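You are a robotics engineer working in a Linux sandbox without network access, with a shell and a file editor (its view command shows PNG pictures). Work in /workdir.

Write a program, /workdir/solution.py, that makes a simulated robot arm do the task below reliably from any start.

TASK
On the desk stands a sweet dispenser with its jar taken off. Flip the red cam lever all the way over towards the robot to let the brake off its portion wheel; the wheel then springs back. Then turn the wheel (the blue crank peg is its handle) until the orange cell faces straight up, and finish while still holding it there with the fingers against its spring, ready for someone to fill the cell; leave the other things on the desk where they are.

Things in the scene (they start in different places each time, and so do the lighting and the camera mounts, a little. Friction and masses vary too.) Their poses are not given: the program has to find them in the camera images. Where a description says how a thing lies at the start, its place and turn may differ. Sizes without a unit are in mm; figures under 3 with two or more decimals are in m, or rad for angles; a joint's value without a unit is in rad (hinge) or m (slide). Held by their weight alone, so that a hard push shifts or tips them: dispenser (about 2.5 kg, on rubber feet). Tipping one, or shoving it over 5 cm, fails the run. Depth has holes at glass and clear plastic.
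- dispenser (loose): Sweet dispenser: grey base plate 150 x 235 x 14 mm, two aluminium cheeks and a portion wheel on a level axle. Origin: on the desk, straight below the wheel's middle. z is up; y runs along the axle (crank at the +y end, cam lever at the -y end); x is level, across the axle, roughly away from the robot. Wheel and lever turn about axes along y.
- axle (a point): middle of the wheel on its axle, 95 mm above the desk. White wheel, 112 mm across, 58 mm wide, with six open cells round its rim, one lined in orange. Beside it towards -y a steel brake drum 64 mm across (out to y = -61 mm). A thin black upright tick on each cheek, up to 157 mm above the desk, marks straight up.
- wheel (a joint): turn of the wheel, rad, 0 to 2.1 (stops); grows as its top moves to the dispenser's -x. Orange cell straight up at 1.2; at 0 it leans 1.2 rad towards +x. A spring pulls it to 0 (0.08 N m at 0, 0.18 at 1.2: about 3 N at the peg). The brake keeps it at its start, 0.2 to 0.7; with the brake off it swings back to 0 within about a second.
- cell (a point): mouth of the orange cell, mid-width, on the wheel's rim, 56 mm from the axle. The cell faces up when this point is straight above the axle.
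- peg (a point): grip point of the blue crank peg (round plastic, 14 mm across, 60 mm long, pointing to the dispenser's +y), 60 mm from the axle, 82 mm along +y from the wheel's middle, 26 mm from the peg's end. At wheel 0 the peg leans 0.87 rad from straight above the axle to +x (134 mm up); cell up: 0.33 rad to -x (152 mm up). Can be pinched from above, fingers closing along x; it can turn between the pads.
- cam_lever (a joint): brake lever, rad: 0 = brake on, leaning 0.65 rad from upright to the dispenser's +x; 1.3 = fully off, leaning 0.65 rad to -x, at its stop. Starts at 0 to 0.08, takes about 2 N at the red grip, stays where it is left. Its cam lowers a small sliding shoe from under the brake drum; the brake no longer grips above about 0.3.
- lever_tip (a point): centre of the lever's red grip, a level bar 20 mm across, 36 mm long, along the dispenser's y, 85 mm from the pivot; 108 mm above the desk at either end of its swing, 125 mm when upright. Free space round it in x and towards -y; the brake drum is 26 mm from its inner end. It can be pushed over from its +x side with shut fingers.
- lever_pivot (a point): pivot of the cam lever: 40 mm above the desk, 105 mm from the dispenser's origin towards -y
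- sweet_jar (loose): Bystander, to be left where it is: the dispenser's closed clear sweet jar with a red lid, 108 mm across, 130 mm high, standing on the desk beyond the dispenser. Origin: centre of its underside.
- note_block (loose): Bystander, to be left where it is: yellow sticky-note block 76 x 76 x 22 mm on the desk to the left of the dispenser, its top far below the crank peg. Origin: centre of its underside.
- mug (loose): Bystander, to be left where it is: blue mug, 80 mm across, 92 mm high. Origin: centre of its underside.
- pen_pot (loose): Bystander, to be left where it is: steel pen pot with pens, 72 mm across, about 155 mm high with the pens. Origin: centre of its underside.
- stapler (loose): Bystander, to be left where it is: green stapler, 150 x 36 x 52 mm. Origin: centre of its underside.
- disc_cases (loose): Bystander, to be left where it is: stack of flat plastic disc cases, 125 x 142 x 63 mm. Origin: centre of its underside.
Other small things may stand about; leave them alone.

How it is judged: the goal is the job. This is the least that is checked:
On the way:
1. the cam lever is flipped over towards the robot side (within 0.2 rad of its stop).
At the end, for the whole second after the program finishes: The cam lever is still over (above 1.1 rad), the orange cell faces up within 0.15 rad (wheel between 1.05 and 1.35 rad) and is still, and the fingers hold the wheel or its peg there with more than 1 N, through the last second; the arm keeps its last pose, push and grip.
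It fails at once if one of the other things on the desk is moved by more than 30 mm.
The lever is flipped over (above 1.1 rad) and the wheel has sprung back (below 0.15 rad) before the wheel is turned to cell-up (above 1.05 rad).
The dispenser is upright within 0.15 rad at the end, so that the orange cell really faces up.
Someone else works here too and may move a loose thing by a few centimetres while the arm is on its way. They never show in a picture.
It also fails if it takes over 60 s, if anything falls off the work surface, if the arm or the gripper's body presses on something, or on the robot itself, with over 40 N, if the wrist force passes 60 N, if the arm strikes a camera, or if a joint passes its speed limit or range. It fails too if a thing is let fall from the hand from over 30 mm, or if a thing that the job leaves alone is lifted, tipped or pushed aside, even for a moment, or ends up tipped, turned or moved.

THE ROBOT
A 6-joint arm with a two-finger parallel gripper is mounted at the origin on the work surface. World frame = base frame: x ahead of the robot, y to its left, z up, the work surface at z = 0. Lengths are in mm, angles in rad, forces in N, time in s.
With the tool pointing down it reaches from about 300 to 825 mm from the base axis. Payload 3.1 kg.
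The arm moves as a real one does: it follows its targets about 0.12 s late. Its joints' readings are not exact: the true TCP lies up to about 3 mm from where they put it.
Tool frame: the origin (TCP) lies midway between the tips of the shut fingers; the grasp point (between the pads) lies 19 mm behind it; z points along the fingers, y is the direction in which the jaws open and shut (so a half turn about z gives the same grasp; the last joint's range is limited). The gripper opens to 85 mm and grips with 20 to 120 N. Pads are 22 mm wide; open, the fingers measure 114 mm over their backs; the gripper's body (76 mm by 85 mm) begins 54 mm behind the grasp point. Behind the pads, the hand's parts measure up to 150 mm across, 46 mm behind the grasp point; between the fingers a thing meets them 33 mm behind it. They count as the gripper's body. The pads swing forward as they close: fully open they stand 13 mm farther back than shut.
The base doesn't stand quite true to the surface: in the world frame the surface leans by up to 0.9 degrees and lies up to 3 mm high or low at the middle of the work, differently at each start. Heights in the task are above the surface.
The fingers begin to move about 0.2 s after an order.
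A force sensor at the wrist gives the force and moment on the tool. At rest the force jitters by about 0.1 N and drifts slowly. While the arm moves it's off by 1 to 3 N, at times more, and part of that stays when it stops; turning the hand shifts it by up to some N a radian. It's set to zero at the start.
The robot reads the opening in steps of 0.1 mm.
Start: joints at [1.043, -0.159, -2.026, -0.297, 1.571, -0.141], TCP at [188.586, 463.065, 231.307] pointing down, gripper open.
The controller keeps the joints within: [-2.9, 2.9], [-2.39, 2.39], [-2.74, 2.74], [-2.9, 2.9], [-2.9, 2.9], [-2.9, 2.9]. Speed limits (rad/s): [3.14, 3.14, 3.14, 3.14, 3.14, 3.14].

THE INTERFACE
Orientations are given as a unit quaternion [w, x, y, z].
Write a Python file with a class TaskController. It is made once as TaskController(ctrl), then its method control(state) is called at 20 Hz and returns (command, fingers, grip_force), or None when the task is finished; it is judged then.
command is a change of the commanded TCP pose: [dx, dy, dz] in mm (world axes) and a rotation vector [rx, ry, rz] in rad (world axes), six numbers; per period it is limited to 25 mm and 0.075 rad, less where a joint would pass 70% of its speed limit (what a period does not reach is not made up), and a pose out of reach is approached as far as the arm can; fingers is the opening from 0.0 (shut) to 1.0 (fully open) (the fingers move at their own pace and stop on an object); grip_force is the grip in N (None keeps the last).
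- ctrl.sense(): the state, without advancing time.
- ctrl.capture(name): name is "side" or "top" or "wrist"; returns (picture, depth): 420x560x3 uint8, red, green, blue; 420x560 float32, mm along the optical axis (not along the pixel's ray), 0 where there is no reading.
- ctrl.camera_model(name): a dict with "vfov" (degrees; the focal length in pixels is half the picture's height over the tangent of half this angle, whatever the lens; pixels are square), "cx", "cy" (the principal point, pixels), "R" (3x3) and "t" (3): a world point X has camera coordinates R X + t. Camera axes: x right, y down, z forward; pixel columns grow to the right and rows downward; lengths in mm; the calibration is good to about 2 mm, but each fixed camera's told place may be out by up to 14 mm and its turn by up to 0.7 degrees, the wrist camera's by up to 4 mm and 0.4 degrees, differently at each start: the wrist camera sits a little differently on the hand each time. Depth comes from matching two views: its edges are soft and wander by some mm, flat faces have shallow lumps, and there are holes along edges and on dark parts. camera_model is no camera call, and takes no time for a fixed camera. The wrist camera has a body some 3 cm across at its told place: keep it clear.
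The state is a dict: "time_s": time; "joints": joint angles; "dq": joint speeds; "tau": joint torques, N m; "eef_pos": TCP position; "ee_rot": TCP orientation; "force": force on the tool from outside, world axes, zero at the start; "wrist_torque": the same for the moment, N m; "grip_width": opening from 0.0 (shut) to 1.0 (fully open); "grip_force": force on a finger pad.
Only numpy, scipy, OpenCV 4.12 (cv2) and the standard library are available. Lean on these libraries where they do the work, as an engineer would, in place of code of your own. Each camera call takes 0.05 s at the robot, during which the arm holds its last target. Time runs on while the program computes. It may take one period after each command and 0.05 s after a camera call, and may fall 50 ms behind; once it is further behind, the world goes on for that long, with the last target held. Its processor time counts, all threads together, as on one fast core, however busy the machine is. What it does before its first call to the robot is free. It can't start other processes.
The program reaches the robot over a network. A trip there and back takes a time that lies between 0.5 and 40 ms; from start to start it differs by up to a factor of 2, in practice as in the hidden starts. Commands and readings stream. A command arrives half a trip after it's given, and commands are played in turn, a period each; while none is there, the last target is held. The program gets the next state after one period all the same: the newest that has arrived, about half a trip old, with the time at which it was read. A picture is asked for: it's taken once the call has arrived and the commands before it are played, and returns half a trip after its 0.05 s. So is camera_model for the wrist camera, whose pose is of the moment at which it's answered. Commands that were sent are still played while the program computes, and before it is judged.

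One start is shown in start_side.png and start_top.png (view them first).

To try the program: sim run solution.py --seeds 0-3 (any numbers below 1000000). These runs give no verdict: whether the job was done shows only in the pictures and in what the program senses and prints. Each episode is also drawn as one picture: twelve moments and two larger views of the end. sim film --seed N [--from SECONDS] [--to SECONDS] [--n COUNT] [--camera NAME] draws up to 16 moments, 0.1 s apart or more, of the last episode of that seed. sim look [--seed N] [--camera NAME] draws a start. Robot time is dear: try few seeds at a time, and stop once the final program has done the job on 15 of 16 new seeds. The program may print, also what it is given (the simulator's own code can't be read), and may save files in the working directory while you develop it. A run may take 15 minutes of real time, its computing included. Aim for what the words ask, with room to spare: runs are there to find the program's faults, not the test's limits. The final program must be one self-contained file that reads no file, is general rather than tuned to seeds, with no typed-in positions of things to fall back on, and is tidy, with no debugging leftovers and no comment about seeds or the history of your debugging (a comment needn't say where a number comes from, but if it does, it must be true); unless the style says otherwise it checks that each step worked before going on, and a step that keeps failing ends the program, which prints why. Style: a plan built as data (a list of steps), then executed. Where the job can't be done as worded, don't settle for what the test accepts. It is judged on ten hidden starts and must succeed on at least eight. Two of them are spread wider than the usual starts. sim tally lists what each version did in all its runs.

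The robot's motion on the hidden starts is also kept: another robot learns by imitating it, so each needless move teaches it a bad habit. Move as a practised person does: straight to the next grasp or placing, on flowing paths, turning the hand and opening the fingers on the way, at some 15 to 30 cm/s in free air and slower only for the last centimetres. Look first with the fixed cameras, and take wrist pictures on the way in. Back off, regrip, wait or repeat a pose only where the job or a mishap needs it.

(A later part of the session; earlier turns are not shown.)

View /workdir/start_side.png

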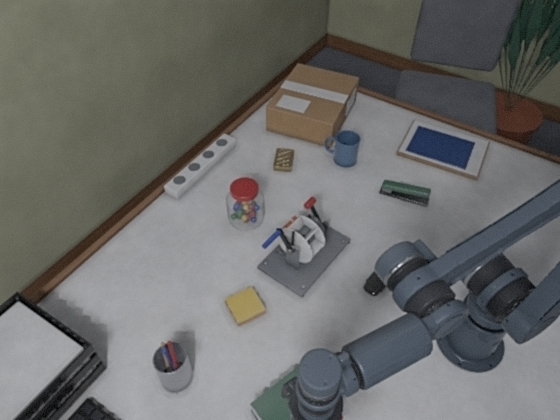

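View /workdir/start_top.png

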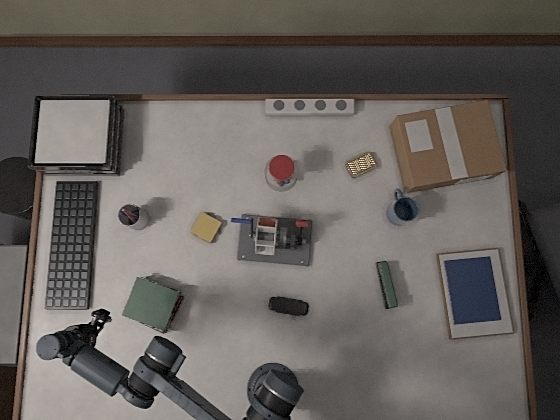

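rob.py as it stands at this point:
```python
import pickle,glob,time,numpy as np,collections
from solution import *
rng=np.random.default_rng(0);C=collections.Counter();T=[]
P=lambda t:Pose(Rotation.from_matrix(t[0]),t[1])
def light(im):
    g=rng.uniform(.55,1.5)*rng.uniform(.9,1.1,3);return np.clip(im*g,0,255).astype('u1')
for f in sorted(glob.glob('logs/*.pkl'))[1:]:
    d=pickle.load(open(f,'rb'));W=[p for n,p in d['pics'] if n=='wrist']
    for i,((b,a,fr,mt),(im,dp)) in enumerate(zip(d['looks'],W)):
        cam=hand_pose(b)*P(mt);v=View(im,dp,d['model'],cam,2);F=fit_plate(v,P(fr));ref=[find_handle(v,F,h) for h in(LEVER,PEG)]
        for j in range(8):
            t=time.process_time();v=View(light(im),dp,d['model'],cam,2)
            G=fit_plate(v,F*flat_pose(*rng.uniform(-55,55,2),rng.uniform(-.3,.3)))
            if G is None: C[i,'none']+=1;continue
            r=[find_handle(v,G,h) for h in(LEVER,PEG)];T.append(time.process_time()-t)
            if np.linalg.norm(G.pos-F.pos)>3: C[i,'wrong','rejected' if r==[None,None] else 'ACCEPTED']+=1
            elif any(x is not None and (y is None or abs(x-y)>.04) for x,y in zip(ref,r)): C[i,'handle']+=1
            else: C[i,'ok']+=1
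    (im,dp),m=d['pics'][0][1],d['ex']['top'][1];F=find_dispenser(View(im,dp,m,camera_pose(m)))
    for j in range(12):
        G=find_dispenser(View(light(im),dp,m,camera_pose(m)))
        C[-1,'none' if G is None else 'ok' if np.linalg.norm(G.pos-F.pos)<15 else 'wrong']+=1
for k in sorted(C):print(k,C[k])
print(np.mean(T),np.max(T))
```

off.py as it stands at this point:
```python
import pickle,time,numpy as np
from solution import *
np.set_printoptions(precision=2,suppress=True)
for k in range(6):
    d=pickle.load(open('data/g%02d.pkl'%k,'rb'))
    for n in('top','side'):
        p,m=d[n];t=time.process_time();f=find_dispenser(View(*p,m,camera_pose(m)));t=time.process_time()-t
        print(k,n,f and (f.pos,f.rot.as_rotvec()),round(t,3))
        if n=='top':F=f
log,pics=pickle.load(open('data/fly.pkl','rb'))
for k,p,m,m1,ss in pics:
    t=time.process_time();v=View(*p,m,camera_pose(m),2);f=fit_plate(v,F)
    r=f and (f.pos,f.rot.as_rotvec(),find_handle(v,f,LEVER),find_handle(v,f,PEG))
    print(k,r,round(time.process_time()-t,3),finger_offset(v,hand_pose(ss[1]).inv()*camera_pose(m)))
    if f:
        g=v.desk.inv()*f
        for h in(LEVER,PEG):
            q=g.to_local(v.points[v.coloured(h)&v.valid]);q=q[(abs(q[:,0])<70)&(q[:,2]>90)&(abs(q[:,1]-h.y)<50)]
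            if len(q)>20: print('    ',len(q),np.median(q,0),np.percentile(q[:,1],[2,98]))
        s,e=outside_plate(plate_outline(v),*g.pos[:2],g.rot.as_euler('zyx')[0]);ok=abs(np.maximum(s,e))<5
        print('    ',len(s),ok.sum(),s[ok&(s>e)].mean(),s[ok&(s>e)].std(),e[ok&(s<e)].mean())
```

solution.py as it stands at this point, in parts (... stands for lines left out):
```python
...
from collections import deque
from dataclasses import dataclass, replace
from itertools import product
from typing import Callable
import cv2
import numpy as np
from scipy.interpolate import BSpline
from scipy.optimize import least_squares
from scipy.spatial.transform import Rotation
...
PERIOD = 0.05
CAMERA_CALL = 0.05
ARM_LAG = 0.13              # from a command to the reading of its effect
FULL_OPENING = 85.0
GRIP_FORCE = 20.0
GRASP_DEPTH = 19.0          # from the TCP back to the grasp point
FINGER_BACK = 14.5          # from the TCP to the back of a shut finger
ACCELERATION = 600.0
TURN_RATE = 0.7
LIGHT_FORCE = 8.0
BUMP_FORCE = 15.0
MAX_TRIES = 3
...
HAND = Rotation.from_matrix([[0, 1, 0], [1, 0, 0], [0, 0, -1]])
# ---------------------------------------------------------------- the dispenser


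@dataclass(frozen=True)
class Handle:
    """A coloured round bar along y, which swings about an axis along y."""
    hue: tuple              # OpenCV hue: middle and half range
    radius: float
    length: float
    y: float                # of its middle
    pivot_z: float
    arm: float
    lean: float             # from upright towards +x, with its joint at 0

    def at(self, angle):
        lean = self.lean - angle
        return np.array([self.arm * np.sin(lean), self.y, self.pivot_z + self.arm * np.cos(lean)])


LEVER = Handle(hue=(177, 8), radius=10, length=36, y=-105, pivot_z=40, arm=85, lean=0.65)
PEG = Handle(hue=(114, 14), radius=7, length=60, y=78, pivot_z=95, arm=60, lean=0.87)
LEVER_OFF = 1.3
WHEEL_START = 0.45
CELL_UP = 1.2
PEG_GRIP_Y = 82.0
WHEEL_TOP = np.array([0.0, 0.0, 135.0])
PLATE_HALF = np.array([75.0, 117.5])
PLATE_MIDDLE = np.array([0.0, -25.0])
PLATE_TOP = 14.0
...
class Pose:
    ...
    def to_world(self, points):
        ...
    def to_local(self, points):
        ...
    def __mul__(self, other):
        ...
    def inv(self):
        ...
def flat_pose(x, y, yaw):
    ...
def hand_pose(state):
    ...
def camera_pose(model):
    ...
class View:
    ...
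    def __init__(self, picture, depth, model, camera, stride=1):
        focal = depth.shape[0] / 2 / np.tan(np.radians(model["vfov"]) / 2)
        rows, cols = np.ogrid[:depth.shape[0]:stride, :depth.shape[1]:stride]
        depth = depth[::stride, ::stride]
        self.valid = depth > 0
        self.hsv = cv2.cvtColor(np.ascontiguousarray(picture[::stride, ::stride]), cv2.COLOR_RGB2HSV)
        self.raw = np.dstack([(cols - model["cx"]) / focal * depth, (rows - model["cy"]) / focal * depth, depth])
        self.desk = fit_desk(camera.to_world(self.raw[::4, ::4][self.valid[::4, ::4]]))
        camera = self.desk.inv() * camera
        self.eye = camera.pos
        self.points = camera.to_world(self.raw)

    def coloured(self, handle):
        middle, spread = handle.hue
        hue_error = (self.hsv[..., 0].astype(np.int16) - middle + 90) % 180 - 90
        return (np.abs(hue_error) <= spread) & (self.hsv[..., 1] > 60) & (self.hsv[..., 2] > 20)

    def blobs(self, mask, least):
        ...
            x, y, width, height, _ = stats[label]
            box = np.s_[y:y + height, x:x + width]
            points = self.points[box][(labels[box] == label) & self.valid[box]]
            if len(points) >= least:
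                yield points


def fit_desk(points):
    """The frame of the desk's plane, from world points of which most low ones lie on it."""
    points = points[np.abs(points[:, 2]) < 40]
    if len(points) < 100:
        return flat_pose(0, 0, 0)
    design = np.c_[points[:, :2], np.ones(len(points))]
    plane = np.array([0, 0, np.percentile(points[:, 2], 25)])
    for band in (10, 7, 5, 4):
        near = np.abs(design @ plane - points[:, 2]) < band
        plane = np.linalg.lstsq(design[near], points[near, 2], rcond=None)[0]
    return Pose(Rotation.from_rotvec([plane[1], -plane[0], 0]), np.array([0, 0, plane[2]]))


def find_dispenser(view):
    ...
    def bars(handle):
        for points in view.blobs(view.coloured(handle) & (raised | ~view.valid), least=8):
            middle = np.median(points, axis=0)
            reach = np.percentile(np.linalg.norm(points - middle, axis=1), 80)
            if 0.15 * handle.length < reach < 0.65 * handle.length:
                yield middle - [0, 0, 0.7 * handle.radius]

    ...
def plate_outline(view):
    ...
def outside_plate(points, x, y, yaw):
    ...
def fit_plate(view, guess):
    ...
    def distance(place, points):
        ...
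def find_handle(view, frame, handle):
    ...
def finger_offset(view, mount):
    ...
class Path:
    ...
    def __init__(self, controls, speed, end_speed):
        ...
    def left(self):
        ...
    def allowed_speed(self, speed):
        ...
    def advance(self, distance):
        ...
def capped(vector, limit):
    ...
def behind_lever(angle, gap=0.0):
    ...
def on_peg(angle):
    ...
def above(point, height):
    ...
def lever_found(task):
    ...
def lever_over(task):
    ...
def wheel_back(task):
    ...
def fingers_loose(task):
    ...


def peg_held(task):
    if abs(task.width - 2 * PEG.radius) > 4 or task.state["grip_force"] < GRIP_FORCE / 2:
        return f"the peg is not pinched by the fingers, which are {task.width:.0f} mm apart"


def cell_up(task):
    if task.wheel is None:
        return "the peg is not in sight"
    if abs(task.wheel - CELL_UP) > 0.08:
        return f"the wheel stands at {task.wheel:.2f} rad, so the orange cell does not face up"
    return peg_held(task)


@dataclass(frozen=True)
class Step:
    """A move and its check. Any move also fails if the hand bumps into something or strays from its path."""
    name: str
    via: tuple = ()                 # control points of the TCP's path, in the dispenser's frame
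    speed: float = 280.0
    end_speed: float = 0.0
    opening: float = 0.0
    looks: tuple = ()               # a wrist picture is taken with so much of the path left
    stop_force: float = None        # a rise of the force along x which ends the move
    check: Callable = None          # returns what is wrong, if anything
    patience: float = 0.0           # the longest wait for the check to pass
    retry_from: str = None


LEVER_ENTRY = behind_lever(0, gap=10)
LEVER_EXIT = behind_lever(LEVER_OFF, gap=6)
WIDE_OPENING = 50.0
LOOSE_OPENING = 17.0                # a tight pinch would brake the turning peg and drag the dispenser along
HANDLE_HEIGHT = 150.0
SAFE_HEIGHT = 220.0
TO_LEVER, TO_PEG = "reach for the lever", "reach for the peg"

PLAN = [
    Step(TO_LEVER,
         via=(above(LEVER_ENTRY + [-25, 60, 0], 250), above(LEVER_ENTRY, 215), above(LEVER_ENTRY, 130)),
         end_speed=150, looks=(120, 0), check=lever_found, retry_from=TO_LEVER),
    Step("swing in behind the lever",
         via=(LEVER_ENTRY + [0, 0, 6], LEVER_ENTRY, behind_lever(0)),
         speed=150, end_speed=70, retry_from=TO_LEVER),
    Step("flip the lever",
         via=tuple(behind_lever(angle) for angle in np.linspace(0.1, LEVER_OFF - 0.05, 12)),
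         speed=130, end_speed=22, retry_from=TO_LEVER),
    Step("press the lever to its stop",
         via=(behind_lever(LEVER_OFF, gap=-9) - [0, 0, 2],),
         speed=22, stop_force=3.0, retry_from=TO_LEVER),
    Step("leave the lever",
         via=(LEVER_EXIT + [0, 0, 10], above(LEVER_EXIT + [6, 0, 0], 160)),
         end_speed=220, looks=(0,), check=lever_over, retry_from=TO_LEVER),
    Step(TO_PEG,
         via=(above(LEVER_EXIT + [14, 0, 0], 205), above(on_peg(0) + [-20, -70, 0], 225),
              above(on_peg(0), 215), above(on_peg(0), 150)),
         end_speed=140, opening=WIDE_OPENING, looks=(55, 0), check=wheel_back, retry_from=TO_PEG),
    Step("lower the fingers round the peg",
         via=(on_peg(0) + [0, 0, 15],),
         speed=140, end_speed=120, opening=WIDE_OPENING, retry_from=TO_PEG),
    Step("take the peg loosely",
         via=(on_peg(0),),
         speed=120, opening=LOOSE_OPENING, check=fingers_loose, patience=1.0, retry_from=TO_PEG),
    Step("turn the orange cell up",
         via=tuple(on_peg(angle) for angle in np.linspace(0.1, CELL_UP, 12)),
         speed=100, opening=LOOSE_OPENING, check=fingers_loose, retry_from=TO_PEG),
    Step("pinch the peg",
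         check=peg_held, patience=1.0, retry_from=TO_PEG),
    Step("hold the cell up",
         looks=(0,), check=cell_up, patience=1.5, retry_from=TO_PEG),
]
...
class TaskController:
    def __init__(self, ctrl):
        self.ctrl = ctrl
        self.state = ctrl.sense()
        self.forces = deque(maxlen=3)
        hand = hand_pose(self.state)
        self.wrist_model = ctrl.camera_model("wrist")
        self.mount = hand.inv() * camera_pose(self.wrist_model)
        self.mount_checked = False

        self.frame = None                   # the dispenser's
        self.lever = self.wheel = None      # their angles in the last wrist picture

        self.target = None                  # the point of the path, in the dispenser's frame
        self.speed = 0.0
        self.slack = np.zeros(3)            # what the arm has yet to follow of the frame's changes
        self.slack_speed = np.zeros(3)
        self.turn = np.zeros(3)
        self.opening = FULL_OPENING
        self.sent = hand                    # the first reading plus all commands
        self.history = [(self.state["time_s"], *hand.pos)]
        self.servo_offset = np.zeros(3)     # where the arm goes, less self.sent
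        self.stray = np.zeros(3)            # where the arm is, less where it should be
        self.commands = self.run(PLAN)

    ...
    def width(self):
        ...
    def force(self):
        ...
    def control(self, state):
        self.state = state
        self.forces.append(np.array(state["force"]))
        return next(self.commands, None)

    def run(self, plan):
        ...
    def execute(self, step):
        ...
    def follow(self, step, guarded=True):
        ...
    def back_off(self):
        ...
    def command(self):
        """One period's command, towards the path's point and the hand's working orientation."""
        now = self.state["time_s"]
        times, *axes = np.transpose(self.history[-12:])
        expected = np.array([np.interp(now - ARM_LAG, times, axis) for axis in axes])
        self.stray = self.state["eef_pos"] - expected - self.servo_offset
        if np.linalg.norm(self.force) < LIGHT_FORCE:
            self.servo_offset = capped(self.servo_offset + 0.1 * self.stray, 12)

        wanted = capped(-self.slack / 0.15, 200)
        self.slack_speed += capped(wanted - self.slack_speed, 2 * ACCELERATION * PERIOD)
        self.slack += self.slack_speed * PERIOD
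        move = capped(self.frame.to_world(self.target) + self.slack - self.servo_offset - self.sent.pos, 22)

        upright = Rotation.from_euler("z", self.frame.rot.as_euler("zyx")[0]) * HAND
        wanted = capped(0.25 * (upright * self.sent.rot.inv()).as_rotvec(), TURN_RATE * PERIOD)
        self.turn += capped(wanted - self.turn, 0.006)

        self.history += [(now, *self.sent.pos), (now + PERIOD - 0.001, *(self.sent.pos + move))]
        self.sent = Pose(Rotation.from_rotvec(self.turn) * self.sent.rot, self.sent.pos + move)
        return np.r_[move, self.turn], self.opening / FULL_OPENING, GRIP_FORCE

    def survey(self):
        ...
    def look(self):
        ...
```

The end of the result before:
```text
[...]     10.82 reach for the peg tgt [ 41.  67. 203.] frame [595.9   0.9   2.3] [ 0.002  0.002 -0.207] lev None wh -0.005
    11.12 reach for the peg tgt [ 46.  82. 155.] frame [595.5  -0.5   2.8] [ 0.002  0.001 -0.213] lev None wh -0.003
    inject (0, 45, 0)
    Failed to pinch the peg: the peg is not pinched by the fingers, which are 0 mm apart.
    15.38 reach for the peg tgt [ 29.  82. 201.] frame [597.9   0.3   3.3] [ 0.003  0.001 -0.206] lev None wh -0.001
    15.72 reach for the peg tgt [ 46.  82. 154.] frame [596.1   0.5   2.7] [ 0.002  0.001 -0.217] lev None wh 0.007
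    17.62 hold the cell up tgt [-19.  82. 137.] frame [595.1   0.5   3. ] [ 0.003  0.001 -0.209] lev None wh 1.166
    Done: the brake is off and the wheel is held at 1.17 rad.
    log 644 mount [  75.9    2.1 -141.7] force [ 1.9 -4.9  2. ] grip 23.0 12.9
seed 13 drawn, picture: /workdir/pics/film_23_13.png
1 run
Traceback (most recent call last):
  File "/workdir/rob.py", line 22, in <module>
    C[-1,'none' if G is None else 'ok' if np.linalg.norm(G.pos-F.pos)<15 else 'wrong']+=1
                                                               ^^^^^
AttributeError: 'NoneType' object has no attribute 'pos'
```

```bash
cd /workdir; cat > t3.py <<'E'
import pickle,glob,numpy as np
from solution import *
np.set_printoptions(precision=1,suppress=True)
for f in sorted(glob.glob('logs/*.pkl'))[1:]:
    d=pickle.load(open(f,'rb'));(im,dp),m=d['pics'][0][1],d['ex']['top'][1];v=View(im,dp,m,camera_pose(m));F=find_dispenser(v)
    print(f,[n for n,p in d['pics'] if n!='wrist'],F and F.pos)
    R,p=d['L'][-1][3];raised=(v.points[...,2]>75)&(v.points[...,2]<185)
    for h in(LEVER,PEG):
        for q in v.blobs(v.coloured(h)&(raised|~v.valid),4):
            c=np.median(q,0);l=(v.desk.to_world(c)-p)@R
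            if np.linalg.norm(l[:2])<150: print('    ',h.y,len(q),l,c[2].round(),(np.percentile(np.linalg.norm(q-c,axis=1),80)/h.length).round(2))
    if F is None:
        X=m['R']@(p+[0,0,130])+m['t'];fo=210/np.tan(np.radians(m['vfov']/2));u,w=int(fo*X[0]/X[2]+m['cx']),int(fo*X[1]/X[2]+m['cy'])
        mk=np.dstack([v.coloured(PEG),v.valid*.4,v.coloured(LEVER)])*255
        cv2.imwrite('b.png',np.hstack([cv2.resize(x[w-50:w+50,u-60:u+60].astype('u1'),None,fx=6,fy=6,interpolation=0) for x in(im[...,::-1],mk)]))
E
python3 t3.py
```

View /workdir/b.png

```text
logs/001.pkl ['top'] [549.5  19.2   0. ]
     -105 46 [  46.9 -110.7   98.8] 107.0 0.46
     78 55 [ 40.7  73.5 123.5] 131.0 0.46
logs/002.pkl ['top'] [647.5 172.9   0. ]
     -105 45 [ 39.7 -82.7  90.7] 105.0 0.48
     78 34 [ 26.2 100.3 124.1] 136.0 0.39
logs/003.pkl ['top'] [564.6  36.2   0. ]
     -105 55 [ 58.9 -99.1 112.4] 106.0 0.55
     78 59 [ 39.1  86.4 145.9] 138.0 0.49
logs/004.pkl ['top'] [541.2  37.2   0. ]
     -105 55 [  38.  -104.7   94. ] 100.0 0.54
     78 51 [ 19.8  84.4 135.4] 140.0 0.51
logs/109.pkl ['top'] [540.6  80.1   0. ]
     -105 45 [  24.7 -101.9  111. ] 110.0 0.54
     78 53 [ 16.4  71.6 136.4] 134.0 0.5
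logs/116.pkl ['top'] [517.4  18.4   0. ]
     -105 60 [  47.8 -107.4   99.7] 107.0 0.52
     78 37 [ 32.3  68.1 127.5] 134.0 0.4
logs/211.pkl ['top'] [521.2 -67.4   0. ]
     -105 65 [ 47.  -98.8  98.3] 104.0 0.56
     78 37 [ 24.9  83.8 135.1] 139.0 0.39
logs/627.pkl ['top'] [647.5 172.9   0. ]
     -105 45 [ 39.7 -82.7  90.7] 105.0 0.48
     78 34 [ 26.2 100.3 124.1] 136.0 0.39
logs/644.pkl ['top'] [615.4  10.8   0. ]
     -105 43 [ 54.8 -93.  109.4] 109.0 0.39
     78 33 [ 52.2  83.8 137.8] 136.0 0.33
logs/784.pkl ['top'] [594.4 -42.9   0. ]
     -105 46 [  56.1 -105.4  106.6] 107.0 0.47
     78 31 [ 33.6  70.5 140.5] 140.0 0.32
logs/805.pkl ['top', 'side', 'top', 'side'] None
     -105 59 [  44.9 -112.7  103.1] 108.0 0.51
     78 6 [ 15.7  78.3 114.2] 119.0 0.48
     78 4 [ 12.9  61.9 129.9] 135.0 0.13
logs/838.pkl ['top'] [473.6 190.7   0. ]
     -105 65 [  46.6 -111.5  108. ] 103.0 0.53
     78 54 [ 17.8  75.8 143.3] 137.0 0.43
logs/880.pkl ['top'] [579.6 113.1   0. ]
     -105 45 [ 44.9 -97.1  98. ] 105.0 0.43
     78 44 [ 30.6  79.8 131.8] 137.0 0.42
```

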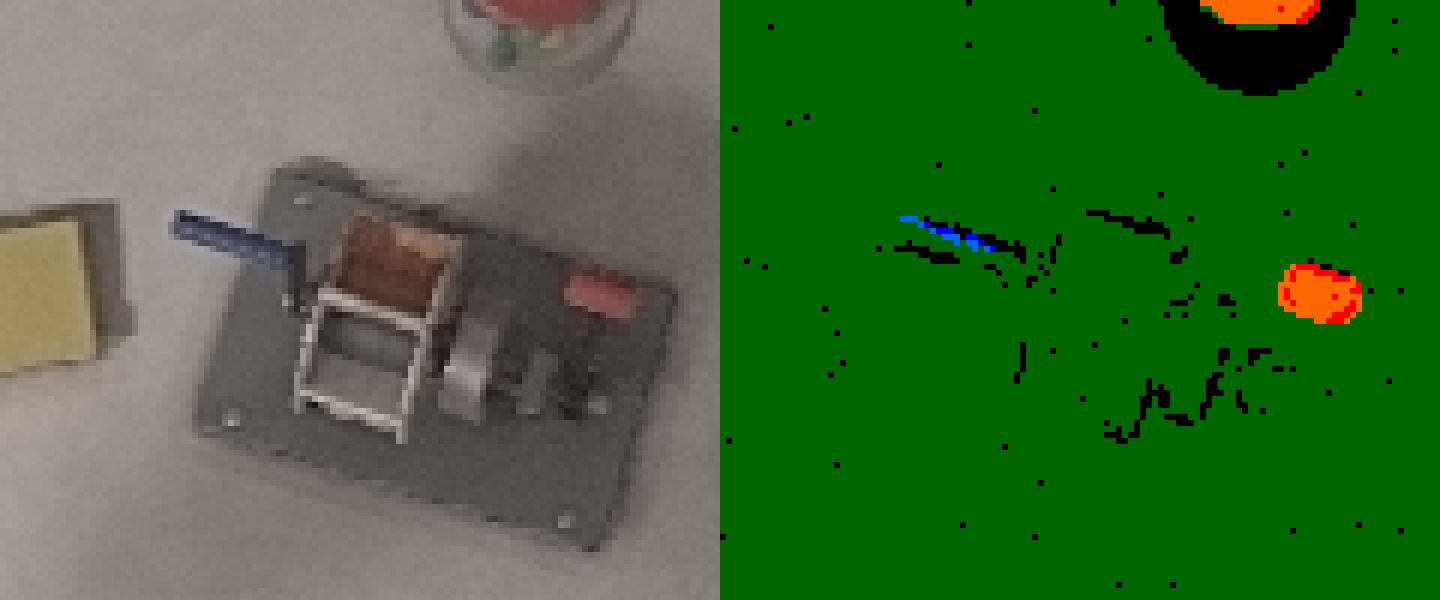

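```bash
cd /workdir; python3 - <<'E'
s=open('solution.py').read()
def rep(a,b):
    global s
    assert s.count(a)==1,a
    s=s.replace(a,b)
rep('''        self.hsv = cv2.cvtColor(np.ascontiguousarray(picture[::stride, ::stride]), cv2.COLOR_RGB2HSV)
''','')
rep('''        self.points = camera.to_world(self.raw)
''','''        self.points = camera.to_world(self.raw)
        on_desk = self.valid & (np.abs(self.points[..., 2]) < 4)
        self.hsv = cv2.cvtColor(white_balanced(picture[::stride, ::stride], on_desk), cv2.COLOR_RGB2HSV)
''')
rep('''def fit_desk(''','''def white_balanced(picture, on_desk):
    """The picture with the light's tint taken out, judged by the grey desk."""
    picture = np.ascontiguousarray(picture)
    tint = np.array(cv2.mean(picture, on_desk.astype(np.uint8))[:3]) + 1
    return cv2.transform(picture, np.diag(np.clip(tint.mean() / tint, 0.8, 1.25)))


def fit_desk(''')
rep("    radius: float\n","    saturation: int         # the least\n    radius: float\n")
rep("hue=(177, 8), radius","hue=(176, 9), saturation=60, radius")
rep("hue=(114, 14), radius","hue=(114, 14), saturation=50, radius")
rep("(self.hsv[..., 1] > 60)","(self.hsv[..., 1] > handle.saturation)")
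open('solution.py','w').write(s)
E
python3 t3.py; python3 rob.py; python3 off.py | head -12
```

```text
logs/001.pkl ['top'] [549.6  15.5   0. ]
     -105 46 [  46.9 -110.7   98.8] 107.0 0.46
     78 62 [ 40.7  66.2 123.3] 131.0 0.45
logs/002.pkl ['top'] [647.5 172.5   0. ]
     -105 42 [ 38.9 -83.   92.5] 107.0 0.41
     78 43 [ 26.6  99.4 122.6] 134.0 0.43
logs/003.pkl ['top'] [564.6  36.2   0. ]
     -105 51 [ 58.8 -99.8 113.3] 107.0 0.55
     78 67 [ 39.1  87.  145. ] 138.0 0.47
logs/004.pkl ['top'] [541.3  35.5   0. ]
     -105 53 [  38.2 -104.3   94. ] 100.0 0.53
     78 57 [ 19.8  80.9 134.7] 139.0 0.52
logs/109.pkl ['top'] [540.2  80.7   0. ]
     -105 42 [  24.6 -101.9  112.9] 112.0 0.54
     78 62 [ 15.8  72.9 135.7] 134.0 0.5
logs/116.pkl ['top'] [517.4  17.1   0. ]
     -105 59 [  47.8 -107.6   99.8] 107.0 0.5
     78 40 [ 32.2  65.7 126.3] 132.0 0.46
logs/211.pkl ['top'] [520.3 -69.7   0. ]
     -105 59 [  47.3 -100.   100.2] 106.0 0.57
     78 49 [ 24.4  80.4 135.2] 139.0 0.44
logs/627.pkl ['top'] [647.5 172.5   0. ]
     -105 42 [ 38.9 -83.   92.5] 107.0 0.41
     78 43 [ 26.6  99.4 122.6] 134.0 0.43
logs/644.pkl ['top'] [615.8   9.4   0. ]
     -105 41 [ 55.2 -93.  110.5] 110.0 0.4
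     78 47 [ 53.   81.1 137.8] 136.0 0.39
logs/784.pkl ['top'] [595.8 -46.4   0. ]
     -105 43 [  56.2 -105.4  107.2] 107.0 0.46
     78 45 [ 33.1  63.6 140.2] 140.0 0.4
logs/805.pkl ['top', 'side', 'top', 'side'] [512.4  70.8   0. ]
     -105 56 [  45.  -112.7  103.4] 108.0 0.47
     78 53 [  9.2  73.4 134.5] 140.0 0.46
logs/838.pkl ['top'] [474.5 189.3   0. ]
     -105 64 [  46.5 -111.6  108.1] 103.0 0.52
     78 65 [ 17.8  72.6 143.5] 137.0 0.46
logs/880.pkl ['top'] [579.7 112.5   0. ]
     -105 42 [ 45.6 -96.7  98.3] 105.0 0.43
     78 48 [ 30.7  78.6 131.8] 137.0 0.41
(-1, 'ok') 156
(0, 'ok') 104
(1, 'none') 1
(1, 'ok') 103
(2, 'ok') 104
(3, 'ok') 104
(4, 'ok') 104
(5, 'ok') 104
(6, 'ok') 16
(7, 'ok') 16
(8, 'ok') 16
(9, 'ok') 16
(10, 'ok') 8
0.01079205523453235 0.016050888999999957
0 top (array([498.75, -19.62,   0.  ]), array([0.  , 0.  , 0.22])) 0.016
0 side (array([501.07, -15.93,   0.  ]), array([0.  , 0.  , 0.25])) 0.014
1 top (array([550.06, -25.41,   0.  ]), array([ 0.  ,  0.  , -0.46])) 0.014
1 side (array([539.6 , -32.99,   0.  ]), array([ 0.  ,  0.  , -0.48])) 0.014
2 top (array([564.6 ,  36.24,   0.  ]), array([ 0.  ,  0.  , -0.08])) 0.014
2 side (array([569.84,  32.57,   0.  ]), array([ 0.  ,  0.  , -0.07])) 0.014
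3 top (array([647.46, 172.46,   0.  ]), array([0.  , 0.  , 0.05])) 0.014
3 side (array([656.23, 137.11,   0.  ]), array([0.  , 0.  , 0.07])) 0.014
4 top (array([549.57,  15.5 ,   0.  ]), array([ 0.  ,  0.  , -0.07])) 0.013
4 side (array([552.43,   9.98,   0.  ]), array([ 0.  ,  0.  , -0.04])) 0.015
5 top (array([541.3 ,  35.54,   0.  ]), array([ 0.  ,  0.  , -0.03])) 0.014
5 side (array([546.27,  23.91,   0.  ]), array([0.  , 0.  , 0.01])) 0.015
```

```bash
cd /workdir; python3 - <<'E'
s=open('solution.py').read()
def rep(a,b):
    global s
    assert s.count(a)==1,a
    s=s.replace(a,b)
rep("0.65 * handle.length","0.75 * handle.length")
rep('self.forces.append(np.array(state["force"]))','self.forces.append(np.array(state["force"]))\n        self.places.append(np.array(state["eef_pos"]))')
rep("        self.forces = deque(maxlen=3)\n","        self.forces = deque(maxlen=3)       # the latest readings\n        self.places = deque(maxlen=4)\n")
rep('''def cell_up(task)''','''def held_still(task):
    if np.ptp(task.places, axis=0).max() > 0.4:
        return "the hand does not come to rest"
    return peg_held(task)


def cell_up(task)''')
rep('''does not face up"
    return peg_held(task)''','''does not face up"
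    return held_still(task)''')
rep("check=peg_held, patience=1.0","check=held_still, patience=1.5")
rep("if np.linalg.norm(self.force) < LIGHT_FORCE:",'if np.linalg.norm(self.force) < LIGHT_FORCE and self.state["grip_force"] < GRIP_FORCE / 2:')
open('solution.py','w').write(s)
E
cat > post.txt <<'E'
_E=TaskController
class TaskController(_E):
    k=None
    def control(s,st):
        if s.k is None:
            c=super().control(st)
            if c is not None: return c
            s.k=0; s.p0=st['eef_pos']
        s.k+=1; s.state=st
        if s.k%6==0: s.look(); print('  post',(st['eef_pos']-s.p0).round(2),st['force'].round(1),round(st['grip_force'],1))
        return None if s.k>=24 else (np.zeros(6),0.0,20)
E
cat solution.py tail.txt post.txt > dev.py; sim run dev.py --seeds 1,6,14; sed -n '/^# -* carrying/,$p' solution.py
```

```text
seed 1: ran (11.38 s)
  peaks (forces smoothed over 0.04 s; joint_speed as a share of its limit): {'wrist_N': 13.74, 'joint_speed': 0.39}
  printed:
    survey [647. 172.   0.] [0.   0.   0.05]
    2.41 reach for the lever tgt [ 30. -48. 213.] frame [654.7 145.2  -1.2] [-0.006  0.01   0.137] lev -0.014 wh 0.342
    2.96 reach for the lever tgt [  86. -105.  134.] frame [655.1 146.   -2.4] [-0.006  0.01   0.142] lev 0.04 wh None
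    5.31 leave the lever tgt [ -15. -105.  157.] frame [653.9 146.2  -2.1] [-0.007  0.01   0.124] lev 1.287 wh None
    6.21 reach for the peg tgt [ 41.  67. 203.] frame [655.2 146.8  -2. ] [-0.006  0.01   0.128] lev None wh 0.007
    6.52 reach for the peg tgt [ 46.  82. 155.] frame [655.6 146.1  -1.1] [-0.006  0.01   0.132] lev None wh 0.004
    8.57 hold the cell up tgt [-19.  82. 137.] frame [654.3 147.   -0.8] [-0.006  0.01   0.133] lev None wh 1.187
    Done: the brake is off and the wheel is held at 1.19 rad.
    log 961 mount [  75.9    6.7 -141.7] force [ 3.8  0.9 -9.4] grip 22.9 13.1
    8.97 hold the cell up tgt [-19.  82. 137.] frame [653.  146.9  -0.8] [-0.005  0.01   0.138] lev None wh 1.167
      post [-0.55 -0.1   0.58] [  2.    0.1 -13. ] 22.8
    9.32 hold the cell up tgt [-19.  82. 137.] frame [651.9 146.7  -0.7] [-0.006  0.009  0.145] lev None wh 1.138
      post [-0.4  -0.13  1.3 ] [  2.    0.  -12.7] 23.2
    9.68 hold the cell up tgt [-19.  82. 137.] frame [651.5 146.6  -0.8] [-0.005  0.01   0.152] lev None wh 1.104
      post [ 0.47 -0.24  2.24] [  1.9  -0.1 -13.5] 23.5
    10.03 hold the cell up tgt [-19.  82. 137.] frame [651.  146.7  -0.8] [-0.005  0.01   0.156] lev None wh 1.086
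      post [ 1.   -0.28  2.86] [  2.5  -0.3 -12.9] 23.8
seed 6: ran (11.18 s)
  peaks (forces smoothed over 0.04 s; joint_speed as a share of its limit): {'wrist_N': 10.96, 'joint_speed': 0.24}
  printed:
    survey [512.  71.   0.] [ 0.    0.   -0.24]
    2.31 reach for the lever tgt [ 36. -51. 212.] frame [527.4  71.2   7. ] [-0.005  0.009 -0.275] lev 0.062 wh 0.662
    2.86 reach for the lever tgt [  86. -105.  131.] frame [524.9  74.    5.8] [-0.006  0.01  -0.271] lev 0.059 wh None
    5.16 leave the lever tgt [ -15. -105.  157.] frame [524.4  75.9   6.2] [-0.006  0.01  -0.296] lev 1.289 wh None
    6.06 reach for the peg tgt [ 41.  67. 203.] frame [525.6  75.2   6.3] [-0.004  0.009 -0.287] lev None wh 0.003
    6.37 reach for the peg tgt [ 46.  82. 155.] frame [525.5  74.1   6.9] [-0.004  0.009 -0.29 ] lev None wh 0.008
    8.37 hold the cell up tgt [-19.  82. 137.] frame [525.5  75.3   7.1] [-0.004  0.009 -0.283] lev None wh 1.184
    Done: the brake is off and the wheel is held at 1.18 rad.
    log 563 mount [  75.9    3.1 -141.7] force [ 2.  -5.5 -1.4] grip 22.9 12.9
    8.78 hold the cell up tgt [-19.  82. 137.] frame [525.1  75.4   7.1] [-0.004  0.009 -0.288] lev None wh 1.185
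      post [ 0.   -0.   -0.01] [ 2.1 -5.4 -1.2] 22.9
    9.12 hold the cell up tgt [-19.  82. 137.] frame [525.2  75.4   7.1] [-0.004  0.009 -0.286] lev None wh 1.183
      post [ 0.01 -0.01  0.  ] [ 2.2 -5.4 -1.3] 22.9
    9.47 hold the cell up tgt [-19.  82. 137.] frame [525.4  75.7   7.1] [-0.004  0.009 -0.285] lev None wh 1.185
      post [ 0.01 -0.01 -0.  ] [ 2.1 -5.3 -1.4] 22.9
    9.83 hold the cell up tgt [-19.  82. 137.] frame [525.3  75.4   7.1] [-0.004  0.009 -0.284] lev None wh 1.188
      post [ 0.01 -0.01  0.01] [ 2.1 -5.4 -1.3] 22.9
seed 14: ran (11.22 s)
  peaks (forces smoothed over 0.04 s; joint_speed as a share of its limit): {'wrist_N': 8.98, 'joint_speed': 0.41}
  printed:
    survey [529.  33.   0.] [0.   0.   0.49]
    2.40 reach for the lever tgt [ 64. -38. 210.] frame [539.5  17.9  -0.3] [-0.012 -0.005  0.516] lev None wh 0.501
    2.91 reach for the lever tgt [  86. -105.  137.] frame [533.8  19.3  -0.5] [-0.012 -0.005  0.528] lev 0.059 wh None
    5.16 leave the lever tgt [ -15. -105.  158.] frame [531.8  18.5  -0.6] [-0.012 -0.004  0.504] lev 1.286 wh None
    6.06 reach for the peg tgt [ 41.  67. 203.] frame [533.8  17.7   0.5] [-0.012 -0.005  0.502] lev None wh 0.006
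    6.36 reach for the peg tgt [ 46.  82. 155.] frame [533.7  19.2   0.6] [-0.012 -0.006  0.502] lev None wh 0.017
    8.41 hold the cell up tgt [-19.  82. 137.] frame [533.1  19.6   0.6] [-0.012 -0.005  0.508] lev None wh 1.173
    Done: the brake is off and the wheel is held at 1.17 rad.
    log 395 mount [  75.9    2.8 -141.7] force [-1.3  8.8  2.5] grip 23.0 13.1
    8.82 hold the cell up tgt [-19.  82. 137.] frame [533.1  19.7   0.6] [-0.012 -0.006  0.508] lev None wh 1.173
      post [-0.02 -0.   -0.01] [-1.2  8.9  2.5] 23.0
    9.17 hold the cell up tgt [-19.  82. 137.] frame [533.1  19.8   0.7] [-0.012 -0.006  0.511] lev None wh 1.171
      post [-0.02 -0.01 -0.01] [-1.2  8.8  2.5] 23.0
    9.52 hold the cell up tgt [-19.  82. 137.] frame [532.8  19.5   0.6] [-0.012 -0.005  0.509] lev None wh 1.167
      post [-0.02 -0.01 -0.01] [-1.2  8.7  2.4] 23.0
    9.87 hold the cell up tgt [-19.  82. 137.] frame [533.1  19.6   0.7] [-0.012 -0.006  0.512] lev None wh 1.168
      post [-0.02 -0.   -0.01] [-1.2  8.8  2.4] 23.0
seed 1 drawn, picture: /workdir/pics/film_26_1.png
seed 6 drawn, picture: /workdir/pics/film_26_6.png
seed 14 drawn, picture: /workdir/pics/film_26_14.png
3 run
# ---------------------------------------------------------------- carrying it out


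class TaskController:
    def __init__(self, ctrl):
        self.ctrl = ctrl
        self.state = ctrl.sense()
        self.forces = deque(maxlen=3)       # the latest readings
        self.places = deque(maxlen=4)
        hand = hand_pose(self.state)
        self.wrist_model = ctrl.camera_model("wrist")
        self.mount = hand.inv() * camera_pose(self.wrist_model)
        self.mount_checked = False

        self.frame = None                   # the dispenser's
        self.lever = self.wheel = None      # their angles in the last wrist picture

        self.target = None                  # the point of the path, in the dispenser's frame
        self.speed = 0.0
        self.slack = np.zeros(3)            # what the arm has yet to follow of the frame's changes
        self.slack_speed = np.zeros(3)
        self.turn = np.zeros(3)
        self.opening = FULL_OPENING
        self.sent = hand                    # the first reading plus all commands
        self.history = [(self.state["time_s"], *hand.pos)]
        self.servo_offset = np.zeros(3)     # where the arm goes, less self.sent
        self.stray = np.zeros(3)            # where the arm is, less where it should be
        self.commands = self.run(PLAN)

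    @property
    def width(self):
        return self.state["grip_width"] * FULL_OPENING

    @property
    def force(self):
        """The wrist force, without the single-reading spikes of a moving arm."""
        return np.median(self.forces, axis=0)

    def control(self, state):
        self.state = state
        self.forces.append(np.array(state["force"]))
        self.places.append(np.array(state["eef_pos"]))
        return next(self.commands, None)

    def run(self, plan):
        """Yield the commands of a plan. After a failed step, back off and go on from its retry step."""
        if not self.survey():
            print("Giving up: no fixed camera shows the dispenser.")
            return
        names = [step.name for step in plan]
        failures = dict.fromkeys(names, 0)
        index, fault = 0, None
        while index < len(plan):
            step = plan[index]
            if fault:                       # the hand is already high up: only the descent is needed
                step = replace(step, via=step.via[-2:])
            fault = yield from self.execute(step)
            if not fault:
                index += 1
                continue
            print(f"Failed to {step.name}: {fault}.")
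            failures[step.name] += 1
            yield from self.back_off()
            if failures[step.name] == MAX_TRIES:
                print(f"Giving up: {MAX_TRIES} tries to {step.name} have failed.")
                return
            index = names.index(step.retry_from)
        print(f"Done: the brake is off and the wheel is held at {self.wheel:.2f} rad.")

    def execute(self, step):
        """Yield the commands of one step; return what went wrong, if anything."""
        self.opening = step.opening
        if step.via:
            fault = yield from self.follow(step)
            if fault:
                return fault
        deadline = self.state["time_s"] + step.patience
        watching = step.looks and not step.via
        while True:
            if watching:
                self.look()
            fault = step.check and step.check(self)
            if not fault or self.state["time_s"] >= deadline:
                return fault
            for _ in range(6 if watching else 1):
                yield self.command()

    def follow(self, step, guarded=True):
        """Yield the commands along a step's path, looking on the way and minding the wrist force."""
        path = Path([self.target, *step.via], step.speed, step.end_speed)
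        looks = list(step.looks)
        first_force = self.force
        while path.left > 0:
            force = self.frame.rot.inv().apply(self.force - first_force)
            if step.stop_force and force[0] > step.stop_force:
                break
            if guarded and np.linalg.norm(force) > BUMP_FORCE:
                return f"the hand met a force of {np.linalg.norm(force):.0f} N"
            if guarded and np.linalg.norm(self.stray) > 25:
                return "the arm does not follow its path"
            speed = path.allowed_speed(self.speed)
            slack = np.linalg.norm(self.slack)
            if guarded and slack > 7:       # be over the dispenser's new place before going down to it
                speed = min(speed, max((self.target[2] - HANDLE_HEIGHT) * 150 / slack, 0.4 * self.speed))
            self.speed = speed
            self.target = path.advance(speed * PERIOD)
            yield self.command()
            if looks and path.left <= looks[0]:
                looks = [left for left in looks if left < path.left]
                if not self.look():
                    looks = sorted([*looks, max(path.left - 35, 0)], reverse=True)
        if not step.end_speed:
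            self.speed = 0.0

    def back_off(self):
        """Let go of what is held and rise clear of the dispenser."""
        self.speed = 0.0
        if 5 < self.width < WIDE_OPENING - 5:
            self.opening = WIDE_OPENING
            for _ in range(10):
                yield self.command()
        rise = Step("back off", via=(above(self.target, max(SAFE_HEIGHT, self.target[2] + 10)),), speed=180)
        yield from self.follow(rise, guarded=False)

    def command(self):
        """One period's command, towards the path's point and the hand's working orientation."""
        now = self.state["time_s"]
        times, *axes = np.transpose(self.history[-12:])
        expected = np.array([np.interp(now - ARM_LAG, times, axis) for axis in axes])
        self.stray = self.state["eef_pos"] - expected - self.servo_offset
        if np.linalg.norm(self.force) < LIGHT_FORCE and self.state["grip_force"] < GRIP_FORCE / 2:
            self.servo_offset = capped(self.servo_offset + 0.1 * self.stray, 12)

        wanted = capped(-self.slack / 0.15, 200)
        self.slack_speed += capped(wanted - self.slack_speed, 2 * ACCELERATION * PERIOD)
        self.slack += self.slack_speed * PERIOD
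        move = capped(self.frame.to_world(self.target) + self.slack - self.servo_offset - self.sent.pos, 22)

        upright = Rotation.from_euler("z", self.frame.rot.as_euler("zyx")[0]) * HAND
        wanted = capped(0.25 * (upright * self.sent.rot.inv()).as_rotvec(), TURN_RATE * PERIOD)
        self.turn += capped(wanted - self.turn, 0.006)

        self.history += [(now, *self.sent.pos), (now + PERIOD - 0.001, *(self.sent.pos + move))]
        self.sent = Pose(Rotation.from_rotvec(self.turn) * self.sent.rot, self.sent.pos + move)
        return np.r_[move, self.turn], self.opening / FULL_OPENING, GRIP_FORCE

    def survey(self):
        """Find the dispenser with a fixed camera."""
        for name in ("top", "side") * MAX_TRIES:
            model = self.ctrl.camera_model(name)
            self.frame = find_dispenser(View(*self.ctrl.capture(name), model, camera_pose(model)))
            if self.frame is not None:
                self.target = self.frame.to_local(self.sent.pos)
                return True
        return False

    def look(self):
        """Measure the dispenser's frame, the lever and the wheel in a wrist picture; False if it shows none."""
        before = self.state
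        picture, depth = self.ctrl.capture("wrist")
        self.state = self.ctrl.sense()
        share = np.clip(1 - CAMERA_CALL / max(self.state["time_s"] - before["time_s"], CAMERA_CALL), 0, 1)
        first, last = hand_pose(before), hand_pose(self.state)
        hand = Pose(Rotation.concatenate([first.rot, last.rot]).mean([1 - share, share]),
                    first.pos + share * (last.pos - first.pos))
        view = View(picture, depth, self.wrist_model, hand * self.mount, stride=2)

        self.lever = self.wheel = None
        frame = fit_plate(view, self.frame)
        if frame is not None:
            self.lever, self.wheel = find_handle(view, frame, LEVER), find_handle(view, frame, PEG)
        seen = self.lever is not None or self.wheel is not None
        if seen:
            self.slack += self.frame.to_world(self.target) - frame.to_world(self.target)
            self.frame = frame
        if not self.mount_checked and self.state["grip_width"] < 0.02:
            self.mount = Pose(self.mount.rot, self.mount.pos - [0, finger_offset(view, self.mount), 0])
            self.mount_checked = True
        return seen
```

```bash
cd /workdir; cat > t4.py <<'E'
import pickle,glob,numpy as np
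np.set_printoptions(precision=1,suppress=True,linewidth=200)
for f in sorted(glob.glob('logs/*.pkl')):
    L=pickle.load(open(f,'rb'))['L'][:-1]
    t=np.array([l[0]['time_s'] for l in L]);p=np.array([l[0]['eef_pos'] for l in L]);mv=np.array([l[6][0][:3] for l in L])
    S=p[0]+np.cumsum(mv,0);T=np.c_[t,t+.049].ravel();SS=np.stack([S-mv,S],1).reshape(-1,3)
    ex=lambda lag:np.stack([np.interp(t-lag,T,SS[:,i]) for i in range(3)],1)
    free=np.array([l[1].startswith(('reach','lower','take')) for l in L])&(t>.5)
    lag=min(np.arange(.08,.2,.002),key=lambda g:(p-ex(g))[free].var(0).sum())
    e=p-ex(lag);true=np.array([188.586,463.065,231.307])-p[0]
    first=free&(t<3.1)
    print(f,'lag %.3f'%lag,'start',true,'mean',e[free].mean(0),'first',(p-ex(.13))[first].mean(0),'std',e[free].std(0),'end',e[-1],'learned',L[-1][4],'F',L[-1][0]['force'])
E
python3 t4.py
```

```text
logs/000.pkl lag 0.126 start [2.9 3.  5.2] mean [2.9 2.  5.5] first [1.9 1.3 3.3] std [2.1 2.8 2.4] end [0.9 1.9 1.7] learned [1.3 2.7 3.1] F [0.2 0.3 0.3]
logs/001.pkl lag 0.134 start [2.9 3.  5.2] mean [2.8 0.5 4. ] first [2.1 1.4 3.1] std [2.  1.3 2.6] end [2.1 4.1 4.5] learned [2.3 3.5 5.3] F [2.9 0.5 0.6]
logs/002.pkl lag 0.136 start [4.  2.6 5.2] mean [ 5.2 -0.6  4.6] first [3.7 0.4 2.8] std [1.7 2.1 3. ] end [3.6 1.8 2.1] learned [4.2 2.1 3.9] F [ 3.8  1.9 -4.4]
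logs/003.pkl lag 0.136 start [2.4 3.3 5.3] mean [2.6 0.4 4.1] first [1.3 1.9 3. ] std [2.  1.4 2.7] end [2.1 4.2 5.3] learned [1.7 3.8 5.4] F [3.  2.3 1.3]
logs/004.pkl lag 0.132 start [3.5 2.8 5.2] mean [3.2 0.3 4. ] first [2.7 0.8 3.1] std [2.2 1.3 2.6] end [2.9 4.4 5.1] learned [2.7 3.3 5.2] F [3.2 1.2 0.8]
logs/109.pkl lag 0.128 start [0.2 1.9 1.7] mean [0.6 1.5 3.1] first [1.9 1.8 4.5] std [1.8 1.7 2.5] end [0.  1.5 1.6] learned [-0.3  1.1  2.1] F [ 2.6 -1.1  2. ]
logs/116.pkl lag 0.134 start [0.6 1.7 1.7] mean [ 2.1 -0.2  3.6] first [2.2 1.2 4.6] std [2.  1.2 2.6] end [0.7 3.1 2. ] learned [0.4 2.2 2. ] F [2.6 2.9 0.7]
logs/211.pkl lag 0.124 start [3.9 2.6 5.2] mean [3.1 1.  4.5] first [ 4.1 -0.6  4. ] std [2.3 1.5 2.5] end [3.2 2.9 4.4] learned [3.2 2.9 5.3] F [ 3.  -0.3  0.6]
logs/395.pkl lag 0.138 start [0.8 3.9 5.2] mean [1.  0.6 4.6] first [-0.4  3.4  3.1] std [2.1 2.1 3. ] end [0.1 7.5 4.8] learned [0.7 5.4 5.7] F [-1.1  8.8  2.5]
logs/563.pkl lag 0.114 start [4.7 2.3 7.7] mean [2.3 4.1 5.3] first [ 4.1 -0.3  2.7] std [2.2 1.8 3.7] end [4.3 0.4 6.5] learned [4.5 0.3 8. ] F [ 2.1 -5.1 -0.8]
logs/627.pkl lag 0.136 start [4.  2.6 5.2] mean [ 5.2 -0.6  4.6] first [3.7 0.4 2.8] std [1.7 2.1 3. ] end [3.6 1.8 2.1] learned [4.2 2.1 3.9] F [ 3.8  1.9 -4.4]
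logs/644.pkl lag 0.128 start [3.7 2.7 5.3] mean [3.8 1.  5. ] first [ 3.7 -0.2  3.6] std [2.  3.1 2.3] end [ 3.5 -0.4  4.7] learned [3.3 0.1 5.5] F [ 2.6 -2.8  0.7]
logs/784.pkl lag 0.136 start [2.4 0.9 1.7] mean [ 4.2 -2.3  4.2] first [ 4.6 -0.   4.7] std [2.6 2.2 2.2] end [1.9 2.1 1.1] learned [1.9 2.4 2.1] F [ 1.4  3.7 -0.1]
logs/805.pkl lag 0.116 start [4.7 2.3 7.7] mean [2.6 3.7 5.2] first [ 4.1 -0.4  2.8] std [2.2 2.  3.5] end [4.1 0.8 6.4] learned [4.2 0.7 7.7] F [ 2.5 -4.  -1. ]
logs/838.pkl lag 0.134 start [3.1 3.  5.2] mean [ 3.7 -0.2  4.1] first [2.4 1.  2.9] std [2.  1.6 2.7] end [2.4 4.6 5.2] learned [2.6 3.9 5.7] F [1.6 3.7 1.5]
logs/880.pkl lag 0.116 start [-0.2  2.   1.7] mean [-1.2  3.5  2.5] first [ 1.4 -0.1  2.7] std [2.  2.7 2.2] end [-0.4  3.   2.1] learned [-0.9  2.1  1.9] F [ 2.  -1.3  2.8]
logs/961.pkl lag 0.136 start [4.  2.6 5.2] mean [ 5.1 -0.9  4.3] first [3.7 0.4 2.8] std [1.7 2.2 2.7] end [3.4 1.4 2.1] learned [4.1 2.2 3.7] F [ 4.1  1.  -8.5]
```

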